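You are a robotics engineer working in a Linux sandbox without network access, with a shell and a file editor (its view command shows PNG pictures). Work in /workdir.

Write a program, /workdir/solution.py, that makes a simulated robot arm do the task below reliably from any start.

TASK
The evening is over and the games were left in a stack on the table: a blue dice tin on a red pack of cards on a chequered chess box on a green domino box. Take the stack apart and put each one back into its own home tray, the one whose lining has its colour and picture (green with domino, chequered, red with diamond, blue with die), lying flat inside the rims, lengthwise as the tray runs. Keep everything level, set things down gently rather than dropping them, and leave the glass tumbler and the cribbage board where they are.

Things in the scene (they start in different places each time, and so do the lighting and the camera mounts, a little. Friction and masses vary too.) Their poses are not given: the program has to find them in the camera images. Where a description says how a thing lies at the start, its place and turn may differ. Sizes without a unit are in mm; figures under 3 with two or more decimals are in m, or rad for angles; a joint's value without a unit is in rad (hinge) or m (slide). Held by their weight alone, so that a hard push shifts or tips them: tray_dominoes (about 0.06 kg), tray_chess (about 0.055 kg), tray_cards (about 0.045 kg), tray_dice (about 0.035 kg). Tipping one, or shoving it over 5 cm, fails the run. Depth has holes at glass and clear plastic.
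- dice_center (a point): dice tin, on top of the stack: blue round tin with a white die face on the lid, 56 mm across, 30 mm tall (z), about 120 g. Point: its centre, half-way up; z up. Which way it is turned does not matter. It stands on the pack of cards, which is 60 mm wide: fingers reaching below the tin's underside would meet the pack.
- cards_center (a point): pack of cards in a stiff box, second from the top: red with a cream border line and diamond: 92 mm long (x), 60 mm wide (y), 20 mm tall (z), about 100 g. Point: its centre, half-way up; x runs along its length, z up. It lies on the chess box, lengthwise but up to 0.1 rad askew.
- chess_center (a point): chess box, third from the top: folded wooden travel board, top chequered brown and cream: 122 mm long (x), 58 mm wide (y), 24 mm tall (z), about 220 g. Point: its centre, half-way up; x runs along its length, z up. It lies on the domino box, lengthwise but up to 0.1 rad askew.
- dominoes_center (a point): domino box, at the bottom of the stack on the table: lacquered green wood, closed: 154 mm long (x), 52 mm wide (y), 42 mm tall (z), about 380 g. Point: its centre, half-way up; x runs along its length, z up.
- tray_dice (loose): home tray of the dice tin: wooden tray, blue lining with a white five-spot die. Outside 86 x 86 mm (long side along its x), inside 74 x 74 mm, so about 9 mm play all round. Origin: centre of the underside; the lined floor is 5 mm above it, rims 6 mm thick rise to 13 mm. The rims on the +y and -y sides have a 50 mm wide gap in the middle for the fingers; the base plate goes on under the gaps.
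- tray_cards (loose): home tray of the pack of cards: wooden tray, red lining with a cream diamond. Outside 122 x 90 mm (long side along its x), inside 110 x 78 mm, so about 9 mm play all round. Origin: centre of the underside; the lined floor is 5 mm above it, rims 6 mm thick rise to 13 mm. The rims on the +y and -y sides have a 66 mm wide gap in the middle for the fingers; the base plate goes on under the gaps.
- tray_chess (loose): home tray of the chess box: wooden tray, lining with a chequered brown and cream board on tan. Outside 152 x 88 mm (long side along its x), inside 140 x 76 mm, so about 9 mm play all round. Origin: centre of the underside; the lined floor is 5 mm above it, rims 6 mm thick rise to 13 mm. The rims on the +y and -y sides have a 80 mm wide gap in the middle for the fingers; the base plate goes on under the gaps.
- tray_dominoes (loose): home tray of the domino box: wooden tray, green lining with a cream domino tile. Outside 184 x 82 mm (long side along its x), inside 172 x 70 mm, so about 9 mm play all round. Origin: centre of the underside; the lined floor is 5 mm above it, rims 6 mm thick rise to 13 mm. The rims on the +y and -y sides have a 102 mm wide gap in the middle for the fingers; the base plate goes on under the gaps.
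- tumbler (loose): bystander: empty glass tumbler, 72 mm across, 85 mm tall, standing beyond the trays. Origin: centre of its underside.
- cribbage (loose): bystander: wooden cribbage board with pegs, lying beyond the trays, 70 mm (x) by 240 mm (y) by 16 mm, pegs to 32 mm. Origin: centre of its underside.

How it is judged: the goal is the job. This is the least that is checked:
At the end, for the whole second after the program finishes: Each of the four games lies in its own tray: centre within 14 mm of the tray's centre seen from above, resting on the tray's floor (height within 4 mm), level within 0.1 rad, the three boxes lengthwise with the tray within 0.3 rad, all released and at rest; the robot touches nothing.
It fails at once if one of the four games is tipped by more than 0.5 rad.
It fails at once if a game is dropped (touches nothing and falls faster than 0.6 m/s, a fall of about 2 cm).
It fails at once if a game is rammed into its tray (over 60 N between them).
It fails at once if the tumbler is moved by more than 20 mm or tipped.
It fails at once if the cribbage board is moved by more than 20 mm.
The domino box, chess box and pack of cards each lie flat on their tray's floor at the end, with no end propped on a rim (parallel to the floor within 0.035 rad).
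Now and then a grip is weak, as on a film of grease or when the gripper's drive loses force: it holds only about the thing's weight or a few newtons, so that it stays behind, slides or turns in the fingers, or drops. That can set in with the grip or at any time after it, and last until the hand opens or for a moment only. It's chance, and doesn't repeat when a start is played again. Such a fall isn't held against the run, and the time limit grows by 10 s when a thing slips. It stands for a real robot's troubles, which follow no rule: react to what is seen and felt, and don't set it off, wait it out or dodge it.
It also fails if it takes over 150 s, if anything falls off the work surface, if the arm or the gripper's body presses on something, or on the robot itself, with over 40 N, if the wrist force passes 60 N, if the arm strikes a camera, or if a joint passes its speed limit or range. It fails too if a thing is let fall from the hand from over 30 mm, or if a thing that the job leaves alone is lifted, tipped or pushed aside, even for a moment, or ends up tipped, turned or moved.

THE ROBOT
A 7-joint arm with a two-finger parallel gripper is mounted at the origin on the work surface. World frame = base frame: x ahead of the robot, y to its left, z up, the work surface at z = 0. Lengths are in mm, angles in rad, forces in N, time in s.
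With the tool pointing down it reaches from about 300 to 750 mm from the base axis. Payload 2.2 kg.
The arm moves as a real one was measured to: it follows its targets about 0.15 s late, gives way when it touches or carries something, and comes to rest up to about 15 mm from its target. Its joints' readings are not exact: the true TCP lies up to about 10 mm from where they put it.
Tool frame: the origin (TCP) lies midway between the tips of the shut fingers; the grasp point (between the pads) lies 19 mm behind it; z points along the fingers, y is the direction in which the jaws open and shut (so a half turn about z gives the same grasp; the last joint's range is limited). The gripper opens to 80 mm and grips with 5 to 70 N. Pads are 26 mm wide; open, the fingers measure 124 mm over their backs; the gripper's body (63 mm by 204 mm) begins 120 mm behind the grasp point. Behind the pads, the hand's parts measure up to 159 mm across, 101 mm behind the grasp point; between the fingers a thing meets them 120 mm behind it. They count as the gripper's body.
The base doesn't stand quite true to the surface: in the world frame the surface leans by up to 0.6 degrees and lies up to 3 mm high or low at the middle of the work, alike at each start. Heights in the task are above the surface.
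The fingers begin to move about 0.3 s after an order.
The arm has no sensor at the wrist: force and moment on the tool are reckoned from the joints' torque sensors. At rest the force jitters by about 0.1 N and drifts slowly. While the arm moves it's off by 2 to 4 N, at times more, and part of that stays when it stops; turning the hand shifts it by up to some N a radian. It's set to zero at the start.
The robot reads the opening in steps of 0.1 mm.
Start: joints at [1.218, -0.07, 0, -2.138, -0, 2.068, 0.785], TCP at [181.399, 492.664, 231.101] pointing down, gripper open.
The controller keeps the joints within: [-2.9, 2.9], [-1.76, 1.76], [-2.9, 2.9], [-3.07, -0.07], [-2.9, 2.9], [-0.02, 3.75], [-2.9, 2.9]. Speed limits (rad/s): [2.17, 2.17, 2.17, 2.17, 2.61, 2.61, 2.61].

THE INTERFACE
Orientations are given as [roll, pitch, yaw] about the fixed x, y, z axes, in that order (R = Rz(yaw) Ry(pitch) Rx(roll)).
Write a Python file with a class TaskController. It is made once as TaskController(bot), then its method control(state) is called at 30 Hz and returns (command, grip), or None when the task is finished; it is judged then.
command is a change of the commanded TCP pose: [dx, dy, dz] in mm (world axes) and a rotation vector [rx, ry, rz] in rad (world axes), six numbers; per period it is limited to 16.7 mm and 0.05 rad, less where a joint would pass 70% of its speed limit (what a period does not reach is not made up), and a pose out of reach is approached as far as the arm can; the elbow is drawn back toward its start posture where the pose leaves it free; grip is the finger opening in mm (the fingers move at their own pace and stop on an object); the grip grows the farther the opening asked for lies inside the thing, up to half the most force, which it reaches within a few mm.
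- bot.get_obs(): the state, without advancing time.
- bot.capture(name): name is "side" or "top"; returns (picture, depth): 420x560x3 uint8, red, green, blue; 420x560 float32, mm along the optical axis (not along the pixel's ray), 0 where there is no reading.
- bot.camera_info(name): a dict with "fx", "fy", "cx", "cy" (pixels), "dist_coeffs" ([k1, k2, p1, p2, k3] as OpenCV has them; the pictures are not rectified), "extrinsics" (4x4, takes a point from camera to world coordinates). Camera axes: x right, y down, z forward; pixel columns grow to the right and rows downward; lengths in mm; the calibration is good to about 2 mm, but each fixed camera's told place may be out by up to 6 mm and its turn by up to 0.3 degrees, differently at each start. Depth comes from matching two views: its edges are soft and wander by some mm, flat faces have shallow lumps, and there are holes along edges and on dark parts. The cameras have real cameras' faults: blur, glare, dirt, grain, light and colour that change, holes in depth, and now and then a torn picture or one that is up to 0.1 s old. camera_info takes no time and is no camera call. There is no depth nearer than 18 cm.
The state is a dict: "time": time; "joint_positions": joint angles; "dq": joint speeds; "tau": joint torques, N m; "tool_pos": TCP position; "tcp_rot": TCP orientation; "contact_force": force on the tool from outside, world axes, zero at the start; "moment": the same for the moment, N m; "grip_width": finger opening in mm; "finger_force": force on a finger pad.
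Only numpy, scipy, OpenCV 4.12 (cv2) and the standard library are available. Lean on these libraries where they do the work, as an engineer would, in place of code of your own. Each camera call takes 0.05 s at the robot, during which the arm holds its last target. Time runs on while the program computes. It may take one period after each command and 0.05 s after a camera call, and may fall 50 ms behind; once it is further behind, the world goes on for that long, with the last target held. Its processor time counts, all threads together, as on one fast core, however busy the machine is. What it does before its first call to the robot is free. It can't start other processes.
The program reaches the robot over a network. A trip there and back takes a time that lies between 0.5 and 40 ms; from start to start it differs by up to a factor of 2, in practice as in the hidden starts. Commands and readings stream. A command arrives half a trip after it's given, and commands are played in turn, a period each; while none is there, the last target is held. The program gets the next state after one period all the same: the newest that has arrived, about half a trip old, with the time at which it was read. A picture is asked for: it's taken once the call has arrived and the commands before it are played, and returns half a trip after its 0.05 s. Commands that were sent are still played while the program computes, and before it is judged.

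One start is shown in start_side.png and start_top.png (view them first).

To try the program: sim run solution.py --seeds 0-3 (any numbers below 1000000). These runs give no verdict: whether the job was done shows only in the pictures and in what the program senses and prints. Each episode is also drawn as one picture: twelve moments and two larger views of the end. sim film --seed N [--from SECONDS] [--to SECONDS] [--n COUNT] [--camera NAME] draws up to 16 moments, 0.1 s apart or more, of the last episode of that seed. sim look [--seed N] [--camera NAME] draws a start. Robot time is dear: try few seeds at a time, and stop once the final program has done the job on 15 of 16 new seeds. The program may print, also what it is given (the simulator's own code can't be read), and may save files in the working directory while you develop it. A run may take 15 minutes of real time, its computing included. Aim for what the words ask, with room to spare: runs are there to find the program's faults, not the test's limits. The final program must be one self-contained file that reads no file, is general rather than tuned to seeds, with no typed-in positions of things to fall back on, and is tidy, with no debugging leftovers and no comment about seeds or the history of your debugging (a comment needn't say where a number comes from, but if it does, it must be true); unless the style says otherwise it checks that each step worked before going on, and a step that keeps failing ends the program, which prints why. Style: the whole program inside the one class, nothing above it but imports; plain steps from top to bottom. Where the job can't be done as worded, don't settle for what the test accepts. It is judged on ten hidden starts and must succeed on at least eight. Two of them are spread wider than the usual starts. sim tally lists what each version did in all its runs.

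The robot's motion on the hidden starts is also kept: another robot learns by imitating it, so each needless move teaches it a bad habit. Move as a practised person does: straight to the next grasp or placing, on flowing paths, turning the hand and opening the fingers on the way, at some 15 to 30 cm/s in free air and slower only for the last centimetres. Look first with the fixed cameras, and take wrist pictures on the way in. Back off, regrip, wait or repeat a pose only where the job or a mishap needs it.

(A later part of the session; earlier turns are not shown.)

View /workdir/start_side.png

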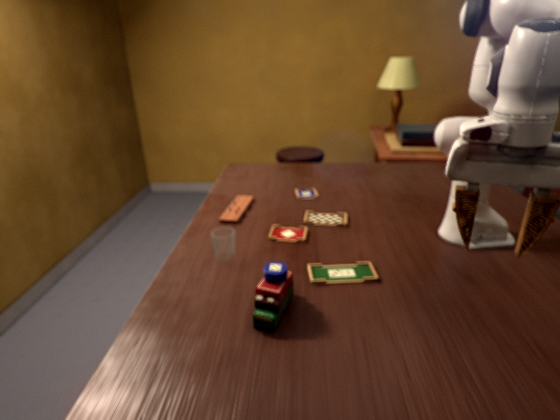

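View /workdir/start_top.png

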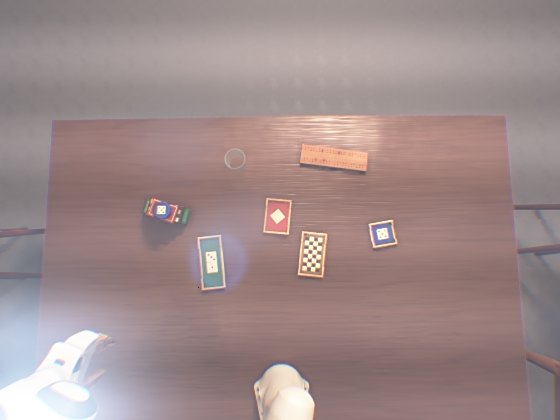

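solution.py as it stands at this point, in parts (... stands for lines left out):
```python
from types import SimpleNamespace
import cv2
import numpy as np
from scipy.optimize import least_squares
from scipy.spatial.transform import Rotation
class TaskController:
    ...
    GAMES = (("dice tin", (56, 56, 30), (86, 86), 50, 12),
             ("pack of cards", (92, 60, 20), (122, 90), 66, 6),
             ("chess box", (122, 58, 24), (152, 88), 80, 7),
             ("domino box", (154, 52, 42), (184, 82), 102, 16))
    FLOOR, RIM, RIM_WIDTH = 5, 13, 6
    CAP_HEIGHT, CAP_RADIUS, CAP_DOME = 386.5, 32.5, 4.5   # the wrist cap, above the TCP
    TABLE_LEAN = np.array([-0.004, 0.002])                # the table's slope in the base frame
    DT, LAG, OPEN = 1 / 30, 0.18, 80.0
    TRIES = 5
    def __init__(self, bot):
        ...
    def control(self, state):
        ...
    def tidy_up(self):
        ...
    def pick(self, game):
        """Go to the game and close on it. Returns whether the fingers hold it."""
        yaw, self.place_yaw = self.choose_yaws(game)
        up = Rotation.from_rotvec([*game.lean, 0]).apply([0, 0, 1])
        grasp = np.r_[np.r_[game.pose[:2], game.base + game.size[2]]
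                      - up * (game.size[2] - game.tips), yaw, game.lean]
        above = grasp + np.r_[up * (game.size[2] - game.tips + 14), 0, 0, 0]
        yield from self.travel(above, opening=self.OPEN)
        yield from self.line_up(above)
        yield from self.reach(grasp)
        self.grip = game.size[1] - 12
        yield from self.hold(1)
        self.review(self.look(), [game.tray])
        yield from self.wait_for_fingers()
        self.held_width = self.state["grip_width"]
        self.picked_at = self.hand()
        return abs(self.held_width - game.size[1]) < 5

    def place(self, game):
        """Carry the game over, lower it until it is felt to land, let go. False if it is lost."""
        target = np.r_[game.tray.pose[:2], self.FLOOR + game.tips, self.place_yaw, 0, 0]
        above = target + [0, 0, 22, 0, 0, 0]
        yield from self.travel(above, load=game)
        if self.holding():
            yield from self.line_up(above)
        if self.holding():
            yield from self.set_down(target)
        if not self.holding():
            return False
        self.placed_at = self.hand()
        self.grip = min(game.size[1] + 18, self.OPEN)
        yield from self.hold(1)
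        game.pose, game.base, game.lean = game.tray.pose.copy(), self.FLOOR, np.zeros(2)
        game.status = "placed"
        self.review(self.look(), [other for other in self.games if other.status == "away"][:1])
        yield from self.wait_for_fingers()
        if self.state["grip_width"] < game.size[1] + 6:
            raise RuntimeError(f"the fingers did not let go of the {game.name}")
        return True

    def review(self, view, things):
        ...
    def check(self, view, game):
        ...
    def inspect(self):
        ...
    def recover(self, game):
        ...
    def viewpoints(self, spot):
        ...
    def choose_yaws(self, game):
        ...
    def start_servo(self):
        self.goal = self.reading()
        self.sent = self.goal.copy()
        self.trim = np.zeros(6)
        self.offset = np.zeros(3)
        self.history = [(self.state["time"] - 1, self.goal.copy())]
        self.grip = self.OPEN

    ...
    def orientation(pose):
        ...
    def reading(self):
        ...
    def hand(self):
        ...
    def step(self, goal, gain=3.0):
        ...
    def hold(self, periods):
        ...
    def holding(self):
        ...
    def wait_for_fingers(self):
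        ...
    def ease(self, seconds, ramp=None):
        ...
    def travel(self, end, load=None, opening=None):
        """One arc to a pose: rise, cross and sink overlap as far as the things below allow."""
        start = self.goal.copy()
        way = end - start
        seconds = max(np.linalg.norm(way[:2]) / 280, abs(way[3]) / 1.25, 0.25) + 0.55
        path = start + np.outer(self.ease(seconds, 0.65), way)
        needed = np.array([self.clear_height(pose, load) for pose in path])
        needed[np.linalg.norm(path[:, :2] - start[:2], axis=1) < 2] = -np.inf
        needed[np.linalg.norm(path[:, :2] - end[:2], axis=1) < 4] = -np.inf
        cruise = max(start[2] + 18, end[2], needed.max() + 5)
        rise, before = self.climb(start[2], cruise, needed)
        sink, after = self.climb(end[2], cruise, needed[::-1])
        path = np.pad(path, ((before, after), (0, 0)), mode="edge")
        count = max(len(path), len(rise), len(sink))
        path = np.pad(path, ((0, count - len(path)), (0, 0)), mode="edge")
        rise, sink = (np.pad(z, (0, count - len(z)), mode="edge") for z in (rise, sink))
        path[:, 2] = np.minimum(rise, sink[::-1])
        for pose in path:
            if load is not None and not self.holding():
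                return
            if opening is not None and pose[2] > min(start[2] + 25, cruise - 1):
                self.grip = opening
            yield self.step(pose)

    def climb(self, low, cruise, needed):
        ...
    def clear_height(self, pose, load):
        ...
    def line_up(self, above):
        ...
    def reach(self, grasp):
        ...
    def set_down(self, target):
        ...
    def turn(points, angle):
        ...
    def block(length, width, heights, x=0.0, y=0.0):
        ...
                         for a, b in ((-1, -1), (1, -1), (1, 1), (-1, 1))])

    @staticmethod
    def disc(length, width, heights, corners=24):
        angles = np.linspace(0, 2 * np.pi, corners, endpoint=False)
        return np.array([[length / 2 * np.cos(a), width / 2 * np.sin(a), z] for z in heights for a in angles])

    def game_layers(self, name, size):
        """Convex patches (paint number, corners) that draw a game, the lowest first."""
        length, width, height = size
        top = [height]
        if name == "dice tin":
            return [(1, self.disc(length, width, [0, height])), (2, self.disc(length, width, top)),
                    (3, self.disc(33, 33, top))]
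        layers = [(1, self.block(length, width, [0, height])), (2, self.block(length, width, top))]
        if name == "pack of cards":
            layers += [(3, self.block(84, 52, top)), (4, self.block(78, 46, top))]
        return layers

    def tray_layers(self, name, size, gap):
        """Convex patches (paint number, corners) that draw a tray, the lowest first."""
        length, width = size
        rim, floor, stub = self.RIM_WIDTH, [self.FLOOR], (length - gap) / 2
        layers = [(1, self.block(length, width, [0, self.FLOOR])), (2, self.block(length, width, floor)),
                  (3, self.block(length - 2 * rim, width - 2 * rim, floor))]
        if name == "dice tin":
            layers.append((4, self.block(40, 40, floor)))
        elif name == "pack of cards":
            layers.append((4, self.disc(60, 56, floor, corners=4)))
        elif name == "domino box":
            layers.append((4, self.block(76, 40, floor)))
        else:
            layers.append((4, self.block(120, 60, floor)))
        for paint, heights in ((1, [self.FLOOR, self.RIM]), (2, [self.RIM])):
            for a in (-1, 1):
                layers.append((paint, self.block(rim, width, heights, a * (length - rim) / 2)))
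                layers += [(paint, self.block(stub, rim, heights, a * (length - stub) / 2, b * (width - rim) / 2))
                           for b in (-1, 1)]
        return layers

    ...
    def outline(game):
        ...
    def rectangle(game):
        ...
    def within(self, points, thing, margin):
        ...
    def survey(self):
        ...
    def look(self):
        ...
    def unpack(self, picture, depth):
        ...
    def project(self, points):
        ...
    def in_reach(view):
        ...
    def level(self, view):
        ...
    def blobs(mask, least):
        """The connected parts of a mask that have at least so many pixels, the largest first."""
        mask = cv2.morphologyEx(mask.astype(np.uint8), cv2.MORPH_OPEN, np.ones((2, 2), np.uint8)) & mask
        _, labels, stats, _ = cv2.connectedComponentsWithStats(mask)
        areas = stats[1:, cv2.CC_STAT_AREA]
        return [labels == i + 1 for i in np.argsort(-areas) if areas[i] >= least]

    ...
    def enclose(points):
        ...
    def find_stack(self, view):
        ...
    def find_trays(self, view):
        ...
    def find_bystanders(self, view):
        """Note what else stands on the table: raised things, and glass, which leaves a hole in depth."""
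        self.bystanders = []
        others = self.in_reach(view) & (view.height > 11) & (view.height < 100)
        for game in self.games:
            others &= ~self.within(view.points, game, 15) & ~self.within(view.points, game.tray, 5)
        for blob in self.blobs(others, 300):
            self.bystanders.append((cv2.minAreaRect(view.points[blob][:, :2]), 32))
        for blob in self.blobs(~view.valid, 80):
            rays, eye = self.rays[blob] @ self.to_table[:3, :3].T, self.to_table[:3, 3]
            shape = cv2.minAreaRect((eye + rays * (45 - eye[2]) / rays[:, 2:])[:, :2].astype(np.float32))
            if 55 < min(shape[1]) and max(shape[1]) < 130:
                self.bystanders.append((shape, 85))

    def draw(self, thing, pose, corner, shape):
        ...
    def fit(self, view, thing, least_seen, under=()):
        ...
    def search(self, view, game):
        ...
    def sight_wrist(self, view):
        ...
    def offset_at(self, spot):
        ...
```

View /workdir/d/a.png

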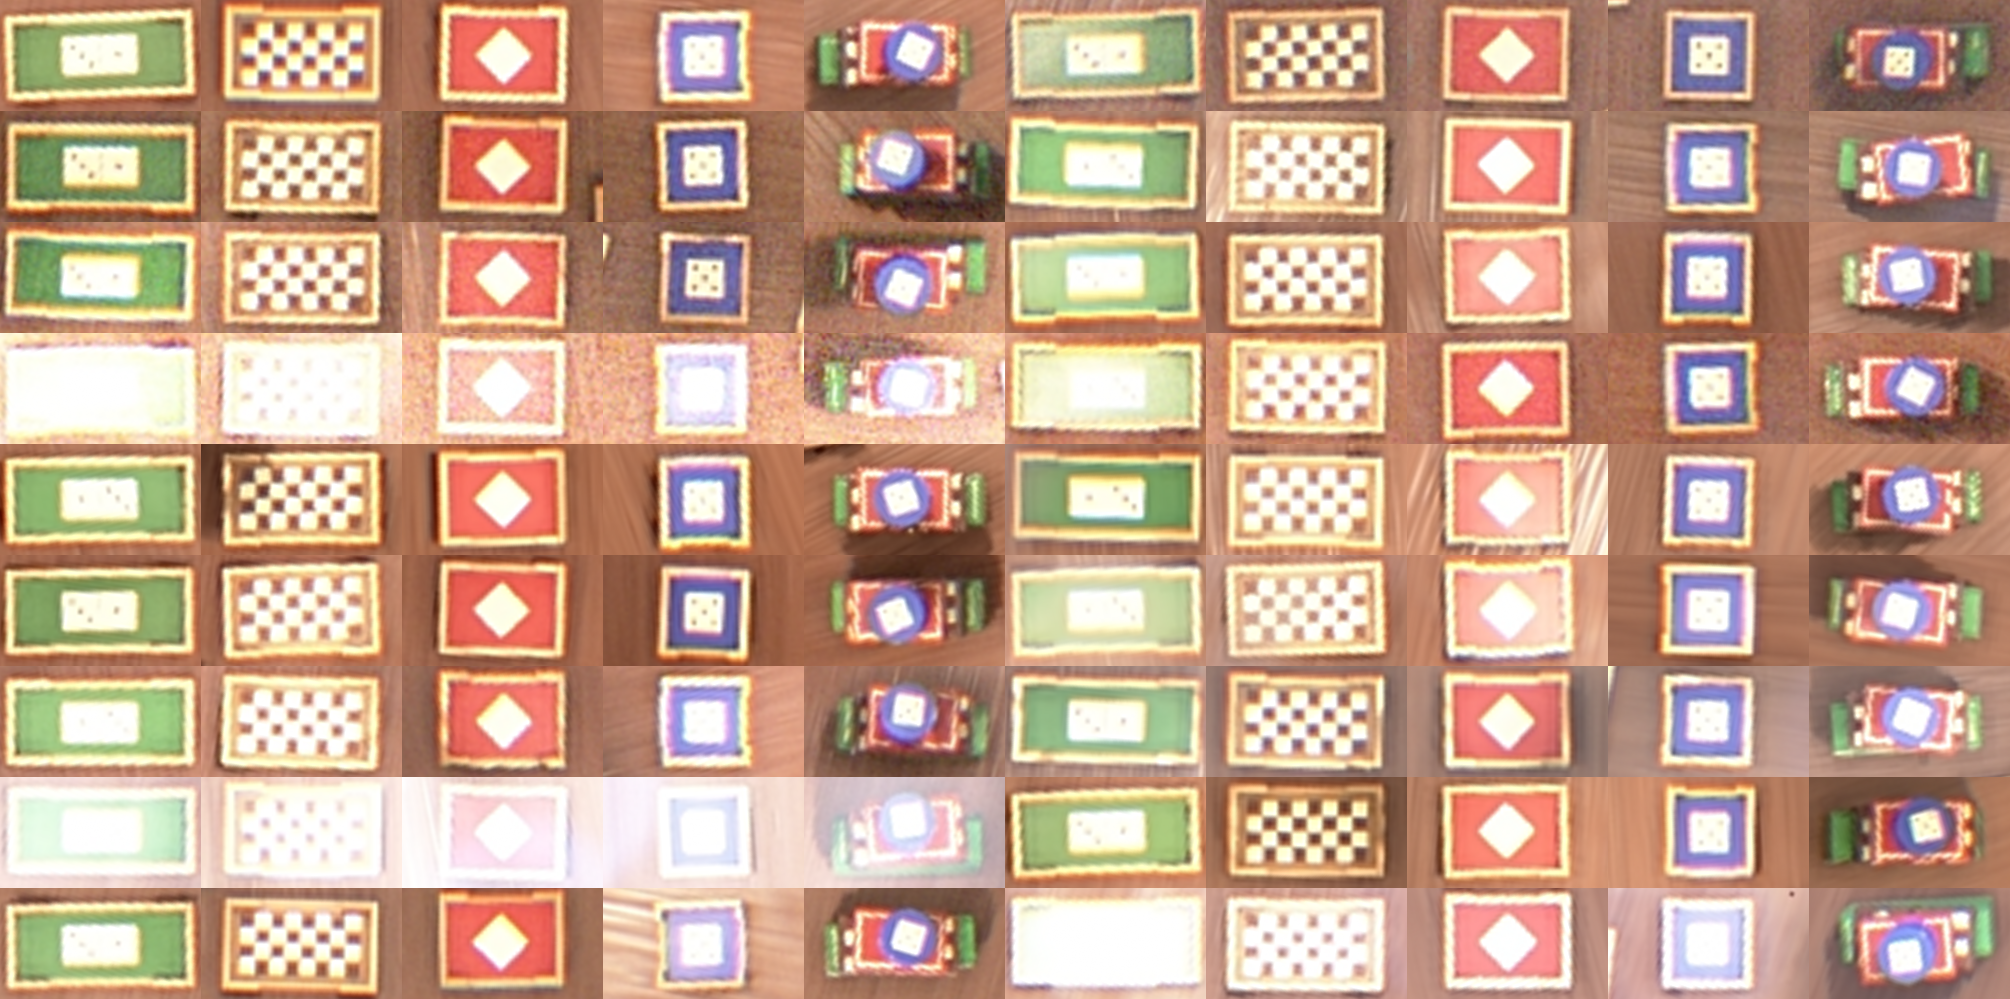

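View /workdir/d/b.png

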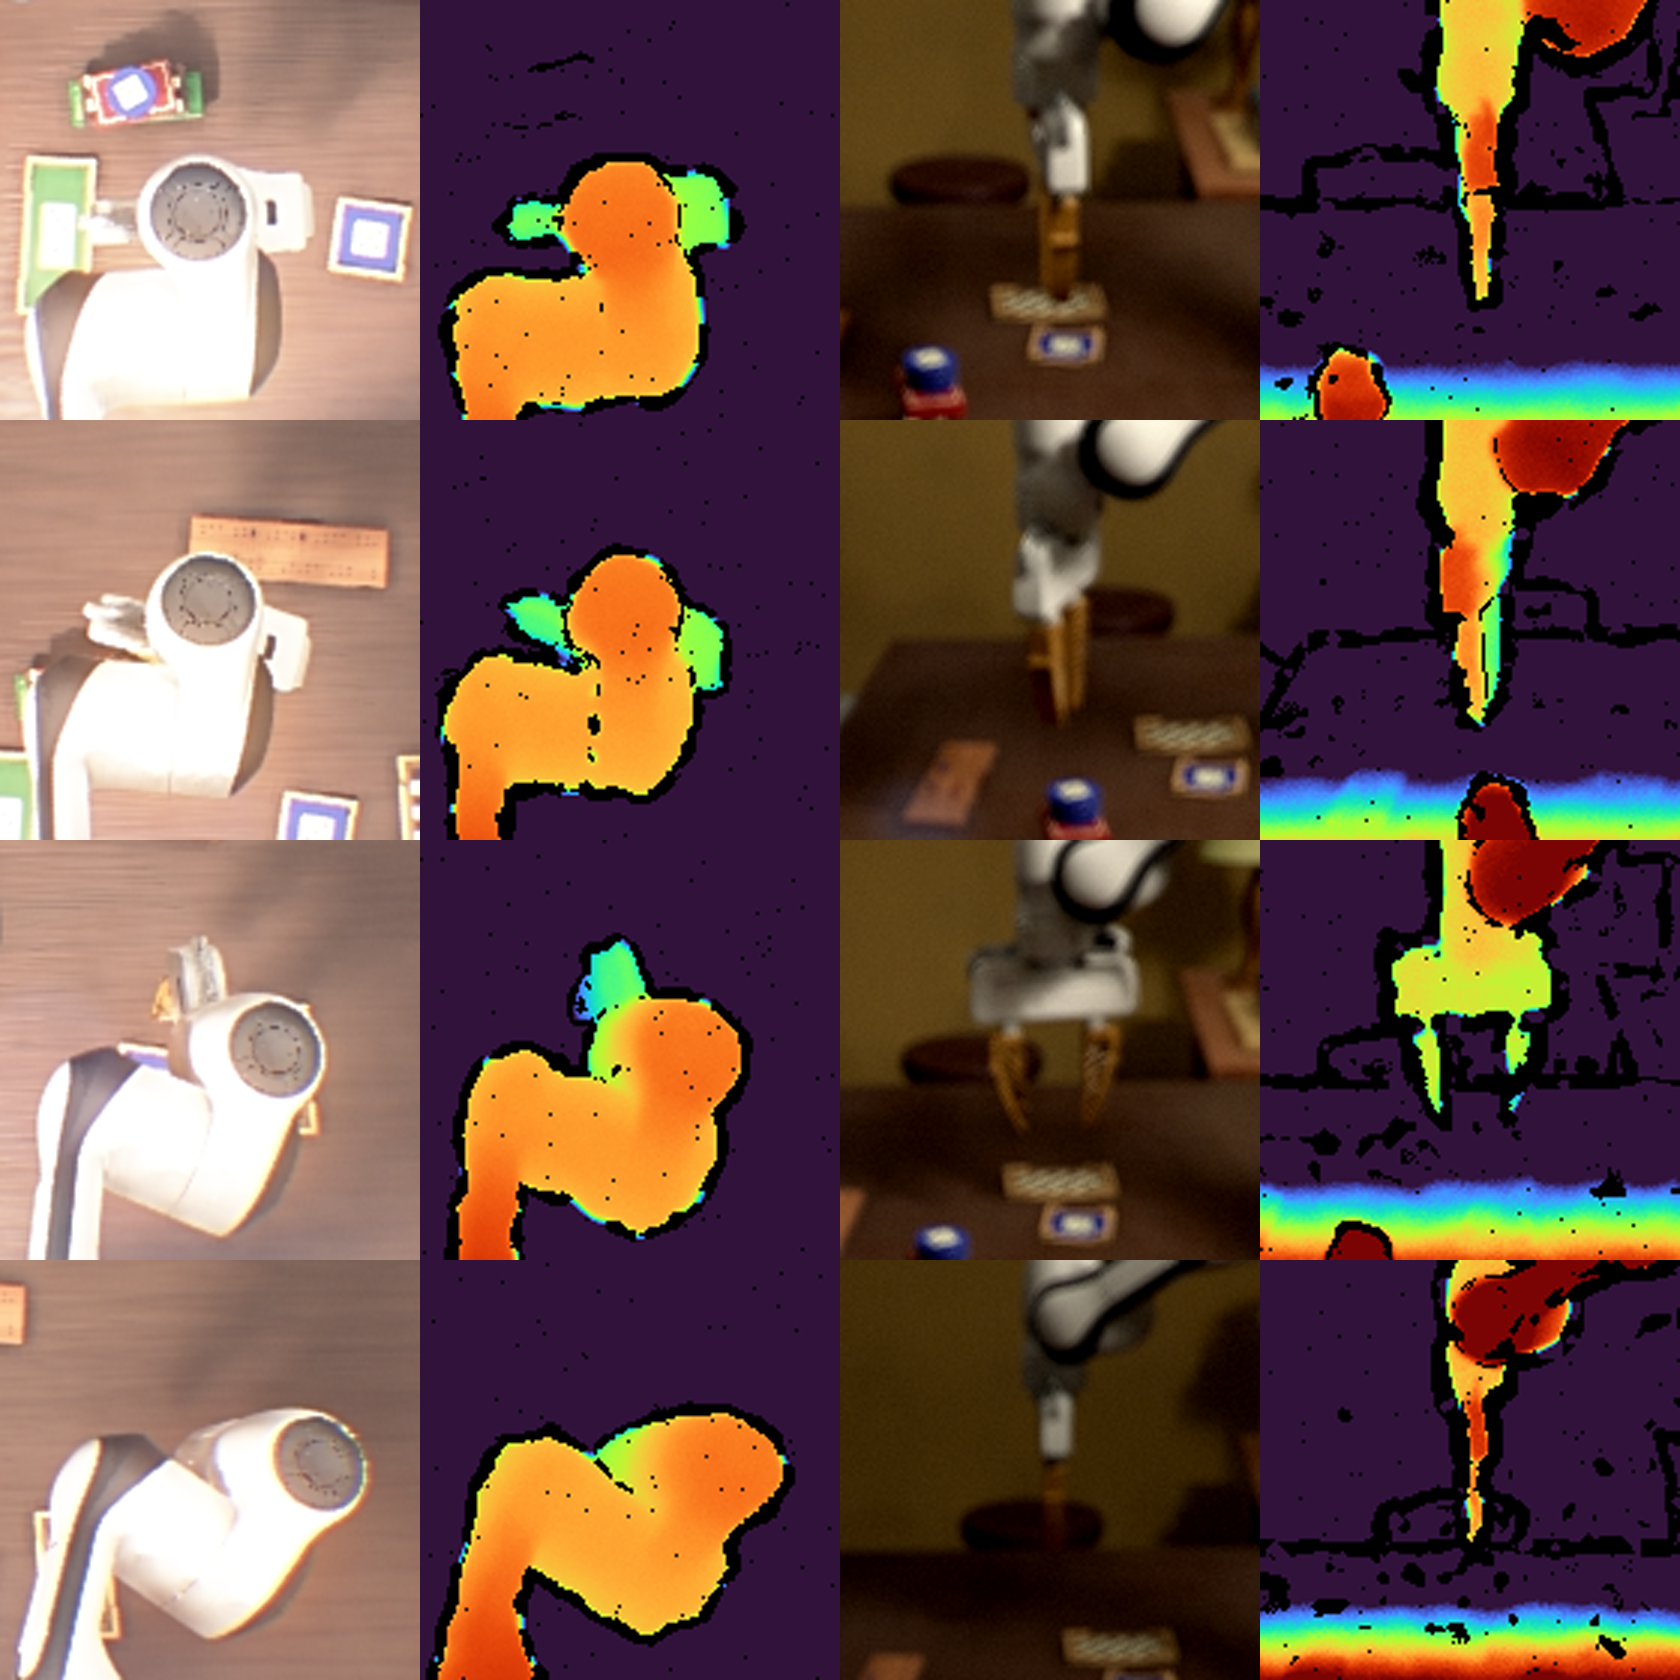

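```bash
cd /workdir; sed -i 's/cv2.minAreaRect(view.points\[blob\]\[:, :2\])/cv2.minAreaRect(view.points[blob][:, :2].astype(np.float32))/' solution.py; OMP_NUM_THREADS=1 python3 off.py
```

```text
d/p0.pkl 0.73 [32, 85] [-0.6  2.   0. ] e0.85 8ms | [-0.1  0.4  1.2] e0.66 5ms | [-2.1  1.1 -0.8] e0.61 10ms | [-1.  -3.5  0.6] e0.84 17ms 
       [-1.7  0.4  0.6] e0.93 14ms | [-0.9 -0.1 -1.8] e0.48 7ms | [-0.9  0.5  1.6] e0.93 9ms | [ 0.2 -0.5 -0.6] e0.92 6ms
d/p1.pkl 0.74 [32] [1.2 1.5 0. ] e0.89 7ms | [1.3 1.5 0.1] e0.74 4ms | [ 1.1 -0.4 -1.2] e0.74 6ms | [7.7 2.9 1.4] e0.75 17ms 
       [0.4 0.2 0. ] e0.90 8ms | [-1.1 -1.2  0.2] e0.56 16ms | [-1.5 -0.2 -0.8] e0.93 9ms | [-1.3 -0.4 -1.4] e0.91 7ms
d/p12873.pkl 0.78 [32, 85, 85] [0.9 1.5 0. ] e0.83 8ms | [ 2.3  0.6 -0.9] e0.70 8ms | [-5.4 -6.   0.8] e0.40 21ms | [-4.4  4.3 -3.7] e0.69 19ms 
       [-0.7  0.2  0.8] e0.87 11ms | [ 2.2 -1.3  1. ] e0.51 10ms | [1.6 0.4 1.8] e0.91 13ms | [0.4 1.5 1.3] e0.87 6ms
d/p12876.pkl 0.77 [32] [2.5 1.2 0. ] e0.81 11ms | [ 1.7 -2.1  1.5] e0.58 10ms | [-9.6  4.5  6. ] e0.64 17ms | [-4.   3.2  3.9] e0.70 21ms 
       [ 0.5 -1.3  0.2] e0.85 19ms | [ 2.  -2.5  0.2] e0.80 22ms | [ 0.6 -0.9  1.6] e0.85 7ms | [ 1.5 -0.1 -0. ] e0.89 6ms
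d/p12877.pkl 0.79 [32] [0.1 0.8 0. ] e0.85 6ms | [-1.1  1.5 -1.8] e0.65 8ms | [-1.7  0.1 -2.3] e0.58 8ms | [ 1.3  3.5 -2.3] e0.78 12ms 
       [ 0.  -0.7 -0.1] e0.93 13ms | [-1.2  1.2 -1.5] e0.51 10ms | [ 0.9  0.3 -0.5] e0.91 9ms | [ 0.3  1.  -0.8] e0.91 11ms
d/p12878.pkl 0.62 [32, 85] [-0.8  0.5  0. ] e0.85 7ms | [ 1.2  0.4 -1.5] e0.67 12ms | [ 0.2  0.9 -1.1] e0.78 9ms | [6.6 4.7 3.1] e0.87 19ms 
       [-1.1 -0.2 -1. ] e0.93 8ms | [-0.7  1.4  0.9] e0.68 9ms | [-0.9  0.4  0.7] e0.94 6ms | [-1.7  1.9  2. ] e0.91 6ms
d/p14252.pkl 0.56 [32] [3.1 2.3 0. ] e0.86 5ms | [0.9 2.3 7.8] e0.71 8ms | [ 1.8 -1.9  3.1] e0.61 9ms | [3.  2.2 4.1] e0.74 7ms 
       [-0.   0.9  0.3] e0.93 8ms | [-0.7 -1.7  0.6] e0.65 8ms | [-0.5  0.5  1. ] e0.89 6ms | [ 0.4 -0.1 -0.5] e0.91 5ms
d/p14255.pkl 0.57 [32] [ 2.2 -0.7  0. ] e0.76 4ms | [ 1.9 -0.2 -2.1] e0.70 5ms | [ 6.5 -6.9 -5.1] e0.52 13ms | [ 3.4 -0.5  1.7] e0.65 15ms 
       [ 0.1  0.9 -0.5] e0.75 11ms | [-0.7  0.3 -1.4] e0.62 9ms | [ 2.3  0.3 -1.1] e0.72 8ms | [ 1.8 -0.6 -1.3] e0.84 12ms
d/p14258.pkl 0.63 [32, 85] [-0.5  1.3  0. ] e0.84 5ms | [2.7 0.4 1.1] e0.65 5ms | [ 3.2 -1.3 -0. ] e0.33 13ms | [ 3.   3.3 -1.7] e0.76 12ms 
       [ 1.1 -0.7 -1. ] e0.93 11ms | [-0.3  0.2 -1.2] e0.53 8ms | [-0.4 -1.5  1.7] e0.91 9ms | [-0.1  0.1 -1.2] e0.84 4ms
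d/p14261.pkl 0.7 [32, 85] [-1.6 -1.3  0. ] e0.83 4ms | [ 0.2 -0.7  1.9] e0.60 3ms | [-0.9 -0.5  0.2] e0.35 6ms | [ 1.6  6.8 -6.2] e0.72 11ms 
       [ 2.6 -0.7  1. ] e0.80 19ms | [ 1.8  1.  -0.5] e0.45 17ms | [-1.9 -0.2  0.4] e0.93 11ms | [ 0.  -0.3  1. ] e0.90 8ms
d/p15650.pkl 0.65 [32] [-1.3 -0.9  0. ] e0.83 6ms | [-1.3 -1.5 -0.6] e0.69 8ms | [-1.3  0.7  1.3] e0.36 7ms | [ 0.6 -2.8  4.2] e0.82 12ms 
       [-0.6 -0.5 -0.9] e0.90 7ms | [-0.9 -0.5  0.5] e0.56 10ms | [-0.8  1.3  1. ] e0.93 6ms | [0.1 1.8 0. ] e0.89 8ms
d/p15683.pkl 0.79 [32, 85] [0.8 0.1 0. ] e0.84 7ms | [ 0.9  0.  -0.4] e0.73 8ms | [ 4.4 -4.7 -4.5] e0.64 19ms | [ 7.   3.7 -4.1] e0.57 25ms 
       [-1.4  2.   1.2] e0.90 17ms | [-0.3 -1.6  0.6] e0.62 14ms | [ 0.1 -0.2 -0.7] e0.92 8ms | [-0.1 -0.5  0.6] e0.91 7ms
d/p15686.pkl 0.57 [32] [-0.8  0.8  0. ] e0.84 4ms | [ 0.6 -2.1  0. ] e0.70 8ms | [ -6.4 -10.2   3.2] e0.54 13ms | [1.6 5.  1.3] e0.68 7ms 
       [-0.8  3.5  0.7] e0.89 15ms | [-0.3 -0.1 -1.7] e0.63 5ms | [-0.4 -1.  -0.4] e0.91 5ms | [-0.7  1.5 -1.4] e0.88 6ms
d/p15689.pkl 0.67 [32] [0.  2.6 0. ] e0.84 5ms | [0.5 0.1 2.7] e0.64 4ms | None e0.63 14ms | [-1.1  6.1 -6.1] e0.74 10ms 
       [-0.4 -1.4  1.5] e0.88 16ms | [-0.5 -0.   1.2] e0.59 12ms | [ 1.4 -1.2 -0.5] e0.79 11ms | [ 0.7 -1.1  1.9] e0.91 9ms
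d/p2.pkl 0.57 [32, 85, 85] [-1.2 -1.3  0. ] e0.83 5ms | [-1.9 -2.6  1. ] e0.68 6ms | [-2.5  4.2 -2.4] e0.49 16ms | [4.6 0.9 1.2] e0.75 8ms 
       [-1.3 -1.3 -0.6] e0.91 12ms | [-1.   0.6  1. ] e0.67 7ms | [-0.  -0.5  0.9] e0.88 6ms | [-1.7  0.3  0.8] e0.91 7ms
d/p3.pkl 0.57 [32] [ 1.5 -1.6  0. ] e0.80 4ms | [ 1.7 -0.9  0.9] e0.64 5ms | [-4.3  7.7 -6.7] e0.49 14ms | [-1.3  1.  -2.7] e0.77 13ms 
       [0.5 0.5 0.4] e0.89 8ms | [ 0.7  1.4 -1.2] e0.50 9ms | [ 1.1 -0.5  1.7] e0.88 6ms | [-1.4 -0.6  1.5] e0.90 6ms
d/p4.pkl 0.69 [32, 85] [3.5 5.4 0. ] e0.81 11ms | [ 1.9  0.1 -3.1] e0.65 10ms | [-0.9  4.2 -1.2] e0.73 22ms | [ 1.9 -3.4 -3.7] e0.83 18ms 
       [0.1 1.7 0.9] e0.92 12ms | [-0.3  0.4 -0.5] e0.41 6ms | [-1.   1.9 -1.4] e0.93 8ms | [-0.6  0.4  0.5] e0.91 5ms
d/p5.pkl 0.69 [32, 85, 85] [-3.1  2.6  0. ] e0.83 8ms | [ 0.3  2.7 -1.8] e0.74 8ms | [2.  3.7 3.3] e0.46 15ms | None e0.85 21ms 
       [ 1.3 -0.5 -0.6] e0.92 14ms | [ 1.4  0.3 -0.1] e0.71 9ms | [-1.1 -1.4  0.5] e0.92 7ms | [ 2.  -1.4  0.4] e0.90 9ms
```

View /workdir/d/a.png

View /workdir/d/b.png

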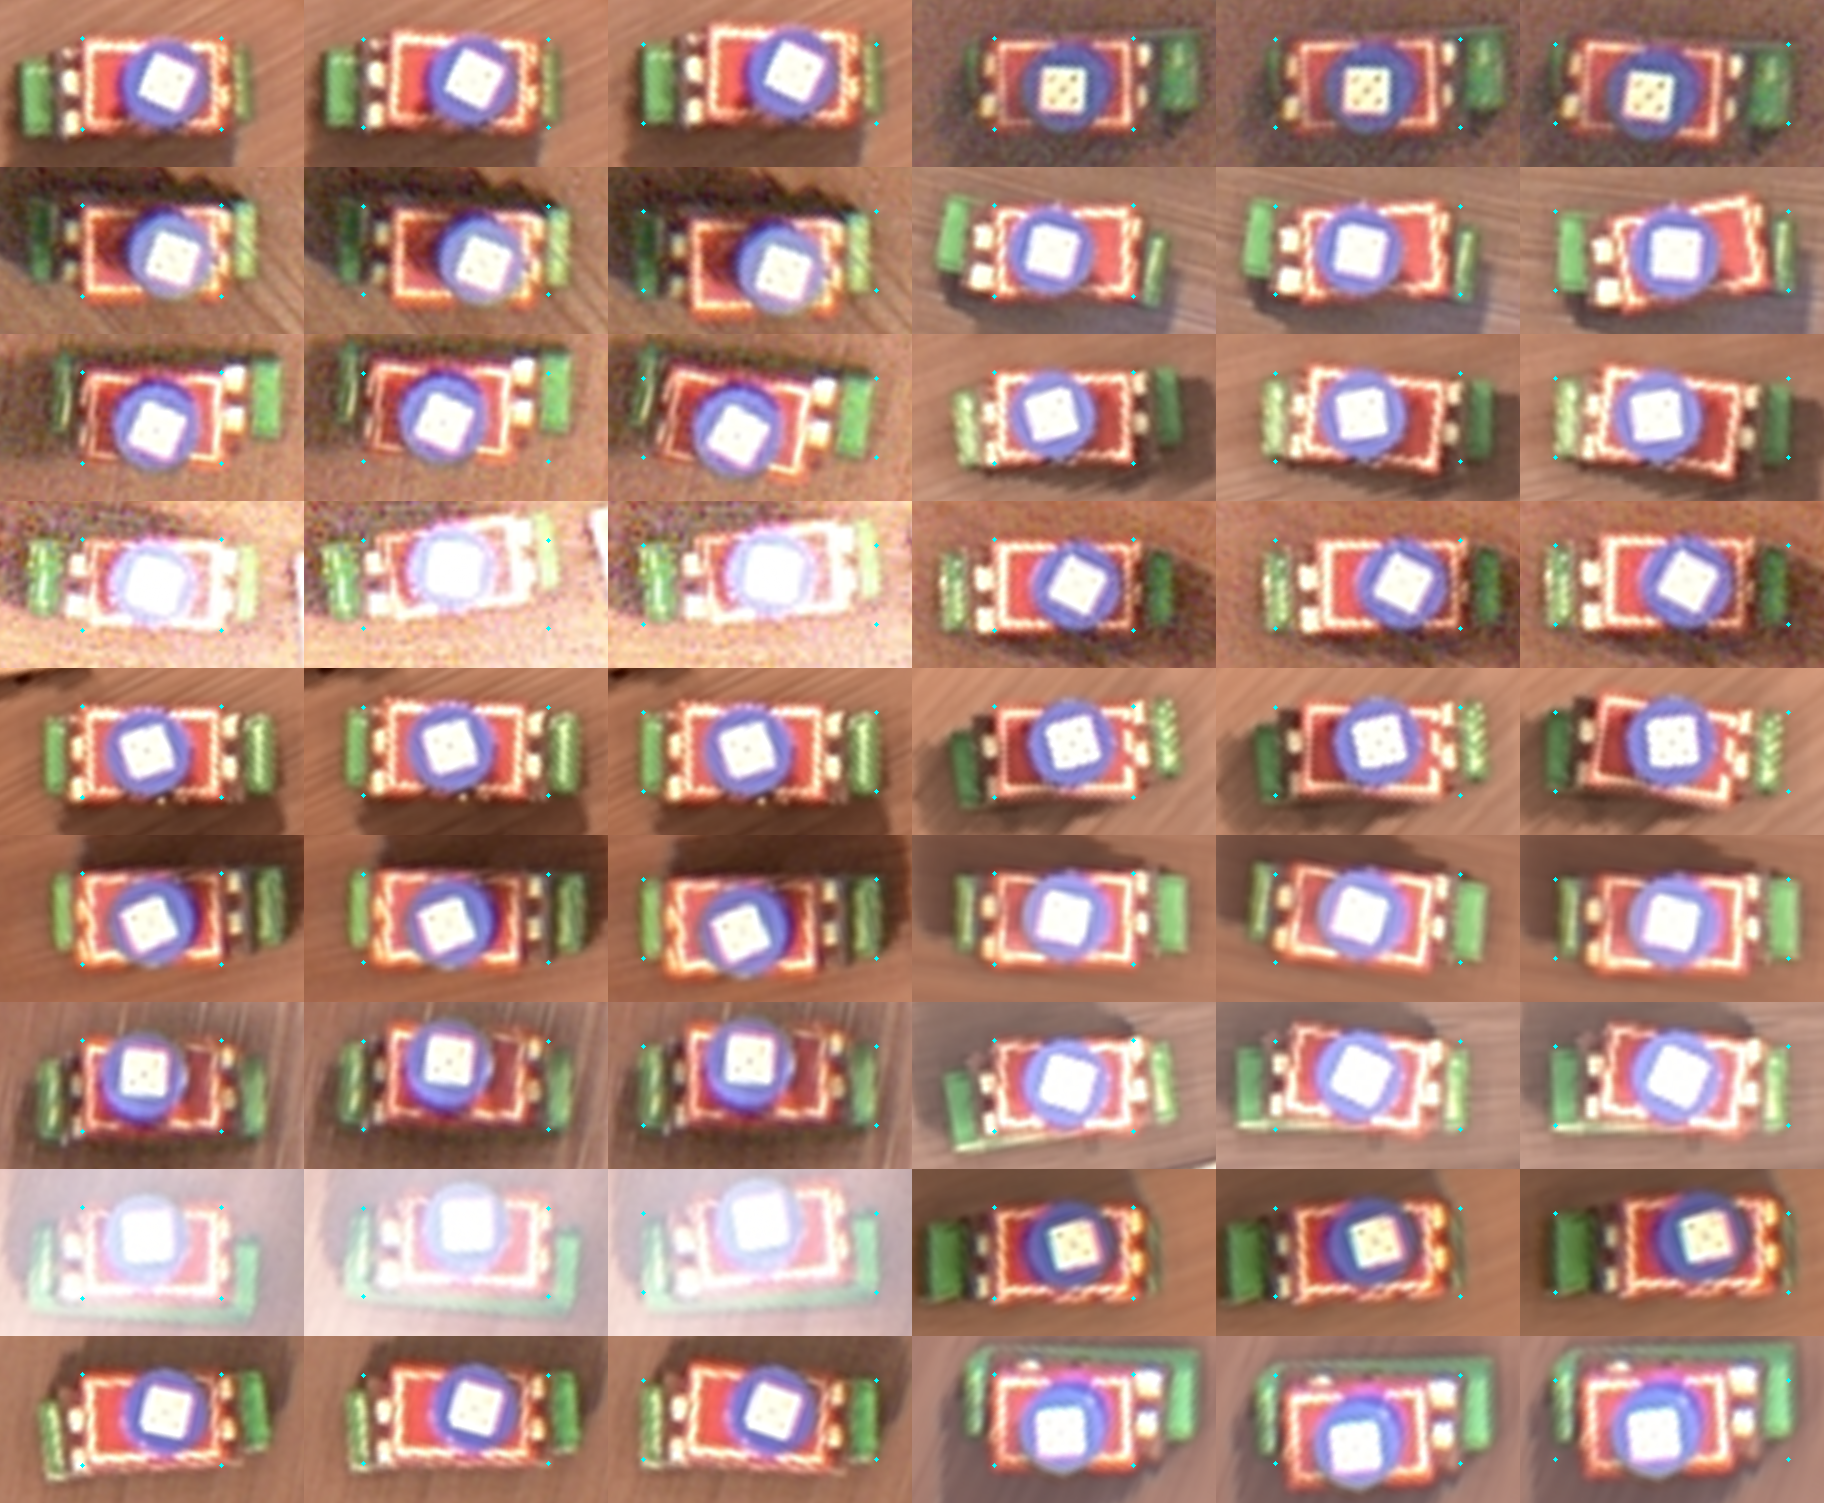

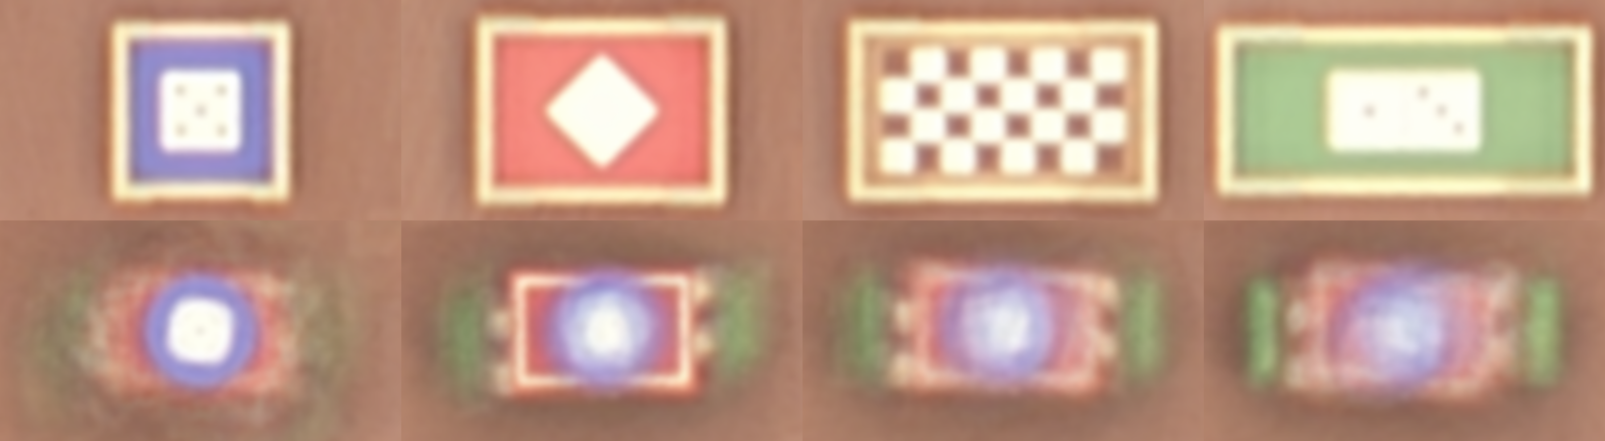

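```bash
cd /workdir; python3 - <<'E'
s=open('solution.py').read()
s=s.replace('''            layers += [(3, self.block(84, 52, top)), (4, self.block(78, 46, top))]
''','''            layers += [(3, self.block(84, 52, top)), (4, self.block(78, 46, top))]
        elif name == "chess box":
            layers += self.chequers(3, 14.5, 13.5, top)
''')
s=s.replace('''            layers.append((4, self.block(120, 60, floor)))
''','''            layers += self.chequers(4, 15, 15, floor)
''')
s=s.replace('''    def game_layers(''','''    def chequers(self, paint, length, width, heights):
        return [(paint, self.block(length, width, heights, (i - 3.5) * length, (j - 1.5) * width))
                for i in range(8) for j in range(4) if (i + j) % 2]

    def game_layers(''')
s=s.replace("self.disc(60, 56, floor","self.disc(57, 57, floor").replace("self.block(40, 40, floor)","self.block(39, 39, floor)").replace("block(76, 40","block(75, 39")
s=s.replace('''        mask = cv2.morphologyEx(mask.astype(np.uint8), cv2.MORPH_OPEN, np.ones((2, 2), np.uint8)) & mask
        _, labels, stats, _ = cv2.connectedComponentsWithStats(mask)
''','''        _, labels, stats, _ = cv2.connectedComponentsWithStats(mask.astype(np.uint8))
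''')
s=s.replace('''            if 55 < min(shape[1]) and max(shape[1]) < 130:
''','''            if 55 < min(shape[1]) and max(shape[1]) < 110 and not self.within(np.array(shape[0]), self.games[-1], 20):
''')
open('solution.py','w').write(s)
E
cat > tail.py <<'E'

import pickle, os, time
Base = TaskController
class TaskController(Base):
    TOUCH = False
    def __init__(s, bot):
        s.log=[]; s.pics=[]; s.fits=[]; s.phase=''
        class B:
            def camera_info(_, n): return bot.camera_info(n)
            def get_obs(_): return bot.get_obs()
            def capture(_, n):
                r=bot.capture(n); s.pics.append((r[0],r[1].astype(np.float32),bot.get_obs(),s.phase)); return r
        np.set_printoptions(precision=1,suppress=True,linewidth=200)
        super().__init__(B()); s.rec={}
    def tidy_up(s):
        yield from super().tidy_up()
        if s.TOUCH:
            s.phase='touch'; s.grip=0; s.held_width=0
            p=s.goal.copy(); r=np.hypot(*p[:2]); p[:2]=[300,0]; p[2]=25; p[3]=0
            yield from s.travel(p); yield from s.line_up(p); yield from s.hold(10); s.sight_wrist(s.look())
            p[2]=0; yield from s.set_down(p); print('TOUCH',s.hand(),s.state['contact_force']); p[2]=40; yield from s.travel(p)
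    def control(s, st):
        try: c=super().control(st)
        except Exception:
            import traceback; print(traceback.format_exc()); c=None
        if c is None:
            k=os.getpid(); print('log',k)
            pickle.dump(dict(log=s.log,pics=s.pics,fits=s.fits,cam=s.camera,T=s.to_table,rec=s.rec,sight=s.sightings),open('d/r%d.pkl'%k,'wb'))
        else: s.log.append((s.state,s.phase,s.goal.copy(),s.hand(),s.trim.copy(),s.grip))
        return c
    def nm(s,t): return [g.name[:5] for g in s.games if g is t]+['T'+g.name[:5] for g in s.games if g.tray is t]
    def fit(s,v,t,**k):
        r=super().fit(v,t,**k); s.fits.append((s.nm(t)[0],len(s.pics)-1,t.pose.copy(),t.base,r)); return r
    def sight_wrist(s,v):
        s.dbg=None; r=super().sight_wrist(v)
        if not r: print('  sight failed',s.dbg)
        return r
    def check(s,v,g):
        super().check(v,g)
        if g.status!='placed':
            e=np.r_[s.turn(g.pose[:2]-g.tray.pose[:2],-g.tray.pose[2]),((g.pose[2]-g.tray.pose[2]+1.57)%np.pi-1.57)*100]
            print('  CHECK',g.name,g.status,e); s.rec[g.name]['seen']=g.pose.copy()
    def pick(s,g):
        r=yield from super().pick(g); h=s.hand()
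        s.rec[g.name]=dict(pick=h,pose=g.pose.copy(),tray=g.tray.pose.copy(),q=s.state['joint_positions'])
        print('%.1f pick %s err'%(s.state['time'],g.name),(h-s.goal)*[1,1,1,100,100,100],'w %.1f F %.1f'%(s.state['grip_width'],s.state['finger_force']),'off',s.offset); return r
    def place(s,g):
        r=yield from super().place(g)
        if r:
            h=s.placed_at; s.rec[g.name]['place']=h
            print('%.1f   place err'%s.state['time'],(h-np.r_[g.tray.pose[:2],5+g.tips,s.place_yaw,0,0])*[1,1,1,100,100,100],'off',s.offset)
        return r
def _wrap(n):
    f=getattr(Base,n)
    def w(s,*a,**k):
        s.phase=n
        return (yield from f(s,*a,**k))
    setattr(TaskController,n,w)
for _n in ('travel','line_up','reach','set_down','wait_for_fingers'): _wrap(_n)
E
cat > go.sh <<'E'
cat solution.py tail.py > dev.py; [ -n "$2" ] && sed -i "$2" dev.py; sim run dev.py --seeds $1
E
OMP_NUM_THREADS=1 python3 off.py | grep pkl; sh go.sh 0-1 's/TOUCH = False/TOUCH = True/'
```

```text
d/p0.pkl 0.57 [32, 85] [-0.6  1.8  0. ] e0.85 7ms | [-0.1  0.4  1.2] e0.65 4ms | [-2.6 -0.6 -1.1] e0.76 11ms | [-2.3 -5.4 -1.1] e0.86 15ms 
d/p1.pkl 0.81 [32, 85] [1.2 1.5 0. ] e0.89 9ms | [2.1 0.8 0.2] e0.73 8ms | [ 2.1 -1.7  0.9] e0.79 10ms | [ 7.4  2.8 -7.8] e0.75 25ms 
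d/p12873.pkl 0.61 [32, 85] [0.9 1.5 0. ] e0.83 8ms | [ 2.3  0.6 -0.9] e0.70 7ms | [ 1.3  3.4 -0.1] e0.76 20ms | [-5.3  3.4  1.9] e0.75 17ms 
d/p12876.pkl 0.9 [32, 85] [2.5 1.2 0. ] e0.81 11ms | [ 1.3 -1.9 -1.5] e0.59 9ms | [1.5 3.  2.2] e0.80 22ms | [ 2.9  1.  -3.1] e0.71 14ms 
d/p12877.pkl 0.66 [32, 85] [0.5 0.  0. ] e0.85 4ms | [-1.1  1.5 -1.8] e0.65 7ms | [-4.9  0.3 -1.1] e0.79 12ms | [-2.6  0.3 -1.3] e0.78 20ms 
d/p12878.pkl 0.52 [32, 85] [-0.8  0.5  0. ] e0.85 3ms | [ 0.6  0.3 -2.4] e0.67 6ms | [-0.4  1.4 -2. ] e0.84 6ms | [5.1 4.7 0.3] e0.87 13ms 
d/p14252.pkl 0.85 [32, 85] [-0.5 -0.7  0. ] e0.86 6ms | [0.7 1.9 3.4] e0.71 13ms | [ 1.4 -1.5  1.8] e0.71 10ms | [ -0.8 -10.    4.2] e0.76 22ms 
d/p14255.pkl 0.86 [32, 85] [2.3 0.5 0. ] e0.76 9ms | [ 0.3 -5.1 -2.1] e0.70 17ms | [ 1.3 -4.8  0.6] e0.66 18ms | [ 1.6 -4.4 -0.4] e0.64 28ms 
d/p14258.pkl 0.62 [32, 85] [-0.5  1.2  0. ] e0.84 8ms | [ 2.4 -0.2  2.4] e0.66 9ms | [ 0.9 -3.1 -0.7] e0.57 12ms | [ 0.1 -2.8 -3.1] e0.72 16ms 
d/p14261.pkl 0.69 [32, 85] [-2.  -1.6  0. ] e0.83 5ms | [ 0.2 -0.7  1.9] e0.60 5ms | [-0.5  1.5  1.8] e0.57 9ms | [ 0.9  8.3 -5. ] e0.74 15ms 
d/p15650.pkl 0.65 [32, 85] [-1.3 -0.9  0. ] e0.83 4ms | [-0.7 -1.4  0.5] e0.69 5ms | [-2.4 -1.   2.6] e0.65 16ms | [-1.8  0.8  6.7] e0.65 16ms 
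d/p15683.pkl 0.5 [32, 85] [0.8 0.1 0. ] e0.84 4ms | [ 0.1 -0.6 -1.2] e0.73 4ms | [ 1.4 -4.2 -4. ] e0.76 14ms | [ 2.3 -2.2 -6.4] e0.52 11ms 
d/p15686.pkl 0.53 [32, 85] [-0.8  0.8  0. ] e0.84 3ms | [-0.7 -0.5  5.6] e0.70 5ms | [ 0.7 -4.5 -6.5] e0.65 11ms | [0.1 1.7 0.6] e0.74 10ms 
d/p15689.pkl 0.53 [32, 85] [-0.1 -2.3  0. ] e0.84 5ms | [-1.  -0.9  2.1] e0.65 6ms | [-4.4  4.2 -2.9] e0.68 13ms | [-2.3  0.6 -4.6] e0.56 14ms 
d/p2.pkl 0.5 [32, 85] [-1.2 -1.3  0. ] e0.83 4ms | [-2.4 -2.6 -0.4] e0.69 4ms | [ 0.3 -0.3  1.3] e0.74 4ms | [1.2 0.3 3.1] e0.76 7ms 
d/p3.pkl 0.49 [32, 85] [ 0.2 -1.6  0. ] e0.80 4ms | [-0.6 -1.4 -0.7] e0.64 5ms | [-0.1  0.5 -3.9] e0.65 6ms | [-6.2 -1.4 -3.7] e0.68 12ms 
d/p4.pkl 0.9 [32, 85] [1.7 5.2 0. ] e0.81 11ms | [ 1.  -0.4 -2.6] e0.65 9ms | [-0.7  2.8 -2.8] e0.76 19ms | [-2.4 -7.6 -1.4] e0.86 25ms 
d/p5.pkl 0.88 [32, 85] [-3.1  2.6  0. ] e0.83 10ms | [ 0.3  2.7 -1.8] e0.74 9ms | [1.7 3.4 5.5] e0.70 20ms | [ 5.2  6.1 -1.3] e0.57 22ms 
seed 0: ran (2.09 s, 0.58 s of it while the program computed)
  peaks (forces smoothed over 0.04 s; joint_speed as a share of its limit): {'wrist_N': 0.05, 'joint_speed': 0.0}
  printed:
    Traceback (most recent call last):
      File "/workdir/dev.py", line 682, in control
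        try: c=super().control(st)
               ~~~~~~~~~~~~~~~^^^^
      File "/workdir/dev.py", line 44, in control
        return next(self.steps, None)
      File "/workdir/dev.py", line 675, in tidy_up
        yield from super().tidy_up()
      File "/workdir/dev.py", line 62, in tidy_up
        done = (yield from self.pick(game)) and (yield from self.place(game))
                ^^^^^^^^^^^^^^^^^^^^^^^^^^
      File "/workdir/dev.py", line 703, in pick
        r=yield from super().pick(g); h=s.hand()
          ^^^^^^^^^^^^^^^^^^^^^^^^^^
      File "/workdir/dev.py", line 75, in pick
        yield from self.travel(above, opening=self.OPEN)
      File "/workdir/dev.py", line 716, in w
        return (yield from f(s,*a,**k))
                ^^^^^^^^^^^^^^^^^^^^^^
      File "/workdir/dev.py", line 260, in travel
        needed[np.linalg.norm(path[:, :2] - start[:2], axis=1) < 2] = -np.inf
        ~~~~~~^^^^^^^^^^^^^^^^^^^^^^^^^^^^^^^^^^^^^^^^^^^^^^^^^^^^^
    OverflowError: cannot convert float infinity to integer
    
    log 17177
seed 1: ran (1.94 s, 0.41 s of it while the program computed)
  peaks (forces smoothed over 0.04 s; joint_speed as a share of its limit): {'wrist_N': 0.05, 'joint_speed': 0.0}
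  printed:
    Traceback (most recent call last):
      File "/workdir/dev.py", line 682, in control
        try: c=super().control(st)
               ~~~~~~~~~~~~~~~^^^^
      File "/workdir/dev.py", line 44, in control
        return next(self.steps, None)
      File "/workdir/dev.py", line 675, in tidy_up
        yield from super().tidy_up()
      File "/workdir/dev.py", line 62, in tidy_up
        done = (yield from self.pick(game)) and (yield from self.place(game))
                ^^^^^^^^^^^^^^^^^^^^^^^^^^
      File "/workdir/dev.py", line 703, in pick
        r=yield from super().pick(g); h=s.hand()
          ^^^^^^^^^^^^^^^^^^^^^^^^^^
      File "/workdir/dev.py", line 75, in pick
        yield from self.travel(above, opening=self.OPEN)
      File "/workdir/dev.py", line 716, in w
        return (yield from f(s,*a,**k))
                ^^^^^^^^^^^^^^^^^^^^^^
      File "/workdir/dev.py", line 260, in travel
        needed[np.linalg.norm(path[:, :2] - start[:2], axis=1) < 2] = -np.inf
        ~~~~~~^^^^^^^^^^^^^^^^^^^^^^^^^^^^^^^^^^^^^^^^^^^^^^^^^^^^^
    OverflowError: cannot convert float infinity to integer
    
    log 17176
2 run
```

```bash
cd /workdir; sed -i 's/for pose in path\])$/for pose in path], float)/; s/        self.goal = self.reading()$/        self.state = self.bot.get_obs()\n        self.goal = self.reading()/' solution.py; sh go.sh 0-1 's/TOUCH = False/TOUCH = True/'
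```

```text
seed 0: ran (42.88 s, 0.43 s of it while the program computed)
  peaks (forces smoothed over 0.04 s; joint_speed as a share of its limit): {'wrist_N': 27.73, 'joint_speed': 0.63}
  printed:
    5.7 pick dice tin err [-1.   1.2 -2.8 -0.   0.4 -0.2] w 53.3 F 35.0 off [4.8 0.8 0.6]
    9.5   place err [ 0.  -0.2 -3.4  1.4  0.1  0.1] off [ 4.9 -0.7 -0.4]
      CHECK dice tin home [5.2 8.4 0. ]
    13.2 pick pack of cards err [-2.4  1.8  0.  -0.9 -0.3 -0.6] w 57.8 F 35.1 off [4.8 0.8 1.9]
    18.4   place err [-5.6 -6.   4.6 -0.1 -2.   1.5] off [ 7.7  4.1 -2. ]
      CHECK pack of cards home [-8.   1.2  0. ]
    23.4 pick chess box err [ 1.8  0.5 -4.1 -1.1  0.5  0.4] w 56.1 F 35.0 off [4.8 0.8 1.9]
    27.4   place err [ 1.2 -0.1 -3.5  0.6 -0.2 -0.2] off [ 6.   1.7 -0. ]
      CHECK chess box home [-0.9  0.7  0.9]
    31.3 pick domino box err [-2.5  1.2 -2.1  0.7  0.7  1.9] w 50.5 F 34.9 off [4.8 0.8 2.3]
    35.8   place err [-1.7 -2.   0.1 -0.2 -1.3  1.1] off [ 6.8  3.8 -1. ]
      CHECK domino box home [3.  2.3 1.9]
    All four games lie in their trays.
    TOUCH [299.2  -0.4   3.4  -0.   -0.    0. ] [-6.1 -1.8 28.3]
    log 17205
seed 1: ran (28.47 s, 0.43 s of it while the program computed)
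  peaks (forces smoothed over 0.04 s; joint_speed as a share of its limit): {'wrist_N': 14.23, 'joint_speed': 0.6}
  printed:
    5.2 pick dice tin err [-0.5  1.8 -3.8 -0.4  0.8  1.1] w 53.0 F 35.0 off [-3.3  9.1 -3.6]
    9.0   place err [ 0.2  0.1 -2.1  0.1 -0.1  0. ] off [-4.   7.1 -1.1]
      CHECK dice tin home [3.7 7.1 0. ]
    12.9 pick pack of cards err [ -7.4  -1.  -20.   -0.6  -0.8   3.3] w 58.8 F 34.3 off [-3.3  9.3 -2.3]
    16.2   place err [ 0.  -2.6 12.2  0.7 -1.5  0. ] off [-3.5  9.7 -3.3]
    19.8 pick chess box err [-3.9  1.8 -1.1 -1.2  1.  -0.4] w 49.0 F 0.0 off [-3.2  9.5 -0.8]
    The chess box slipped from the fingers; looking for it.
      sight failed (array([ 0.8,  9.4, -3.4]), np.float64(29.379045792372988), np.int64(26))
      sight failed (array([-3.6,  8.3, -3.6]), np.float64(31.571614540618235), np.int64(17))
    Stopped: the chess box was not found lying face up after it slipped
    log 17206
seed 0 drawn, picture: /workdir/pics/film_25_0.png
seed 1 drawn, picture: /workdir/pics/film_25_1.png
2 run
```

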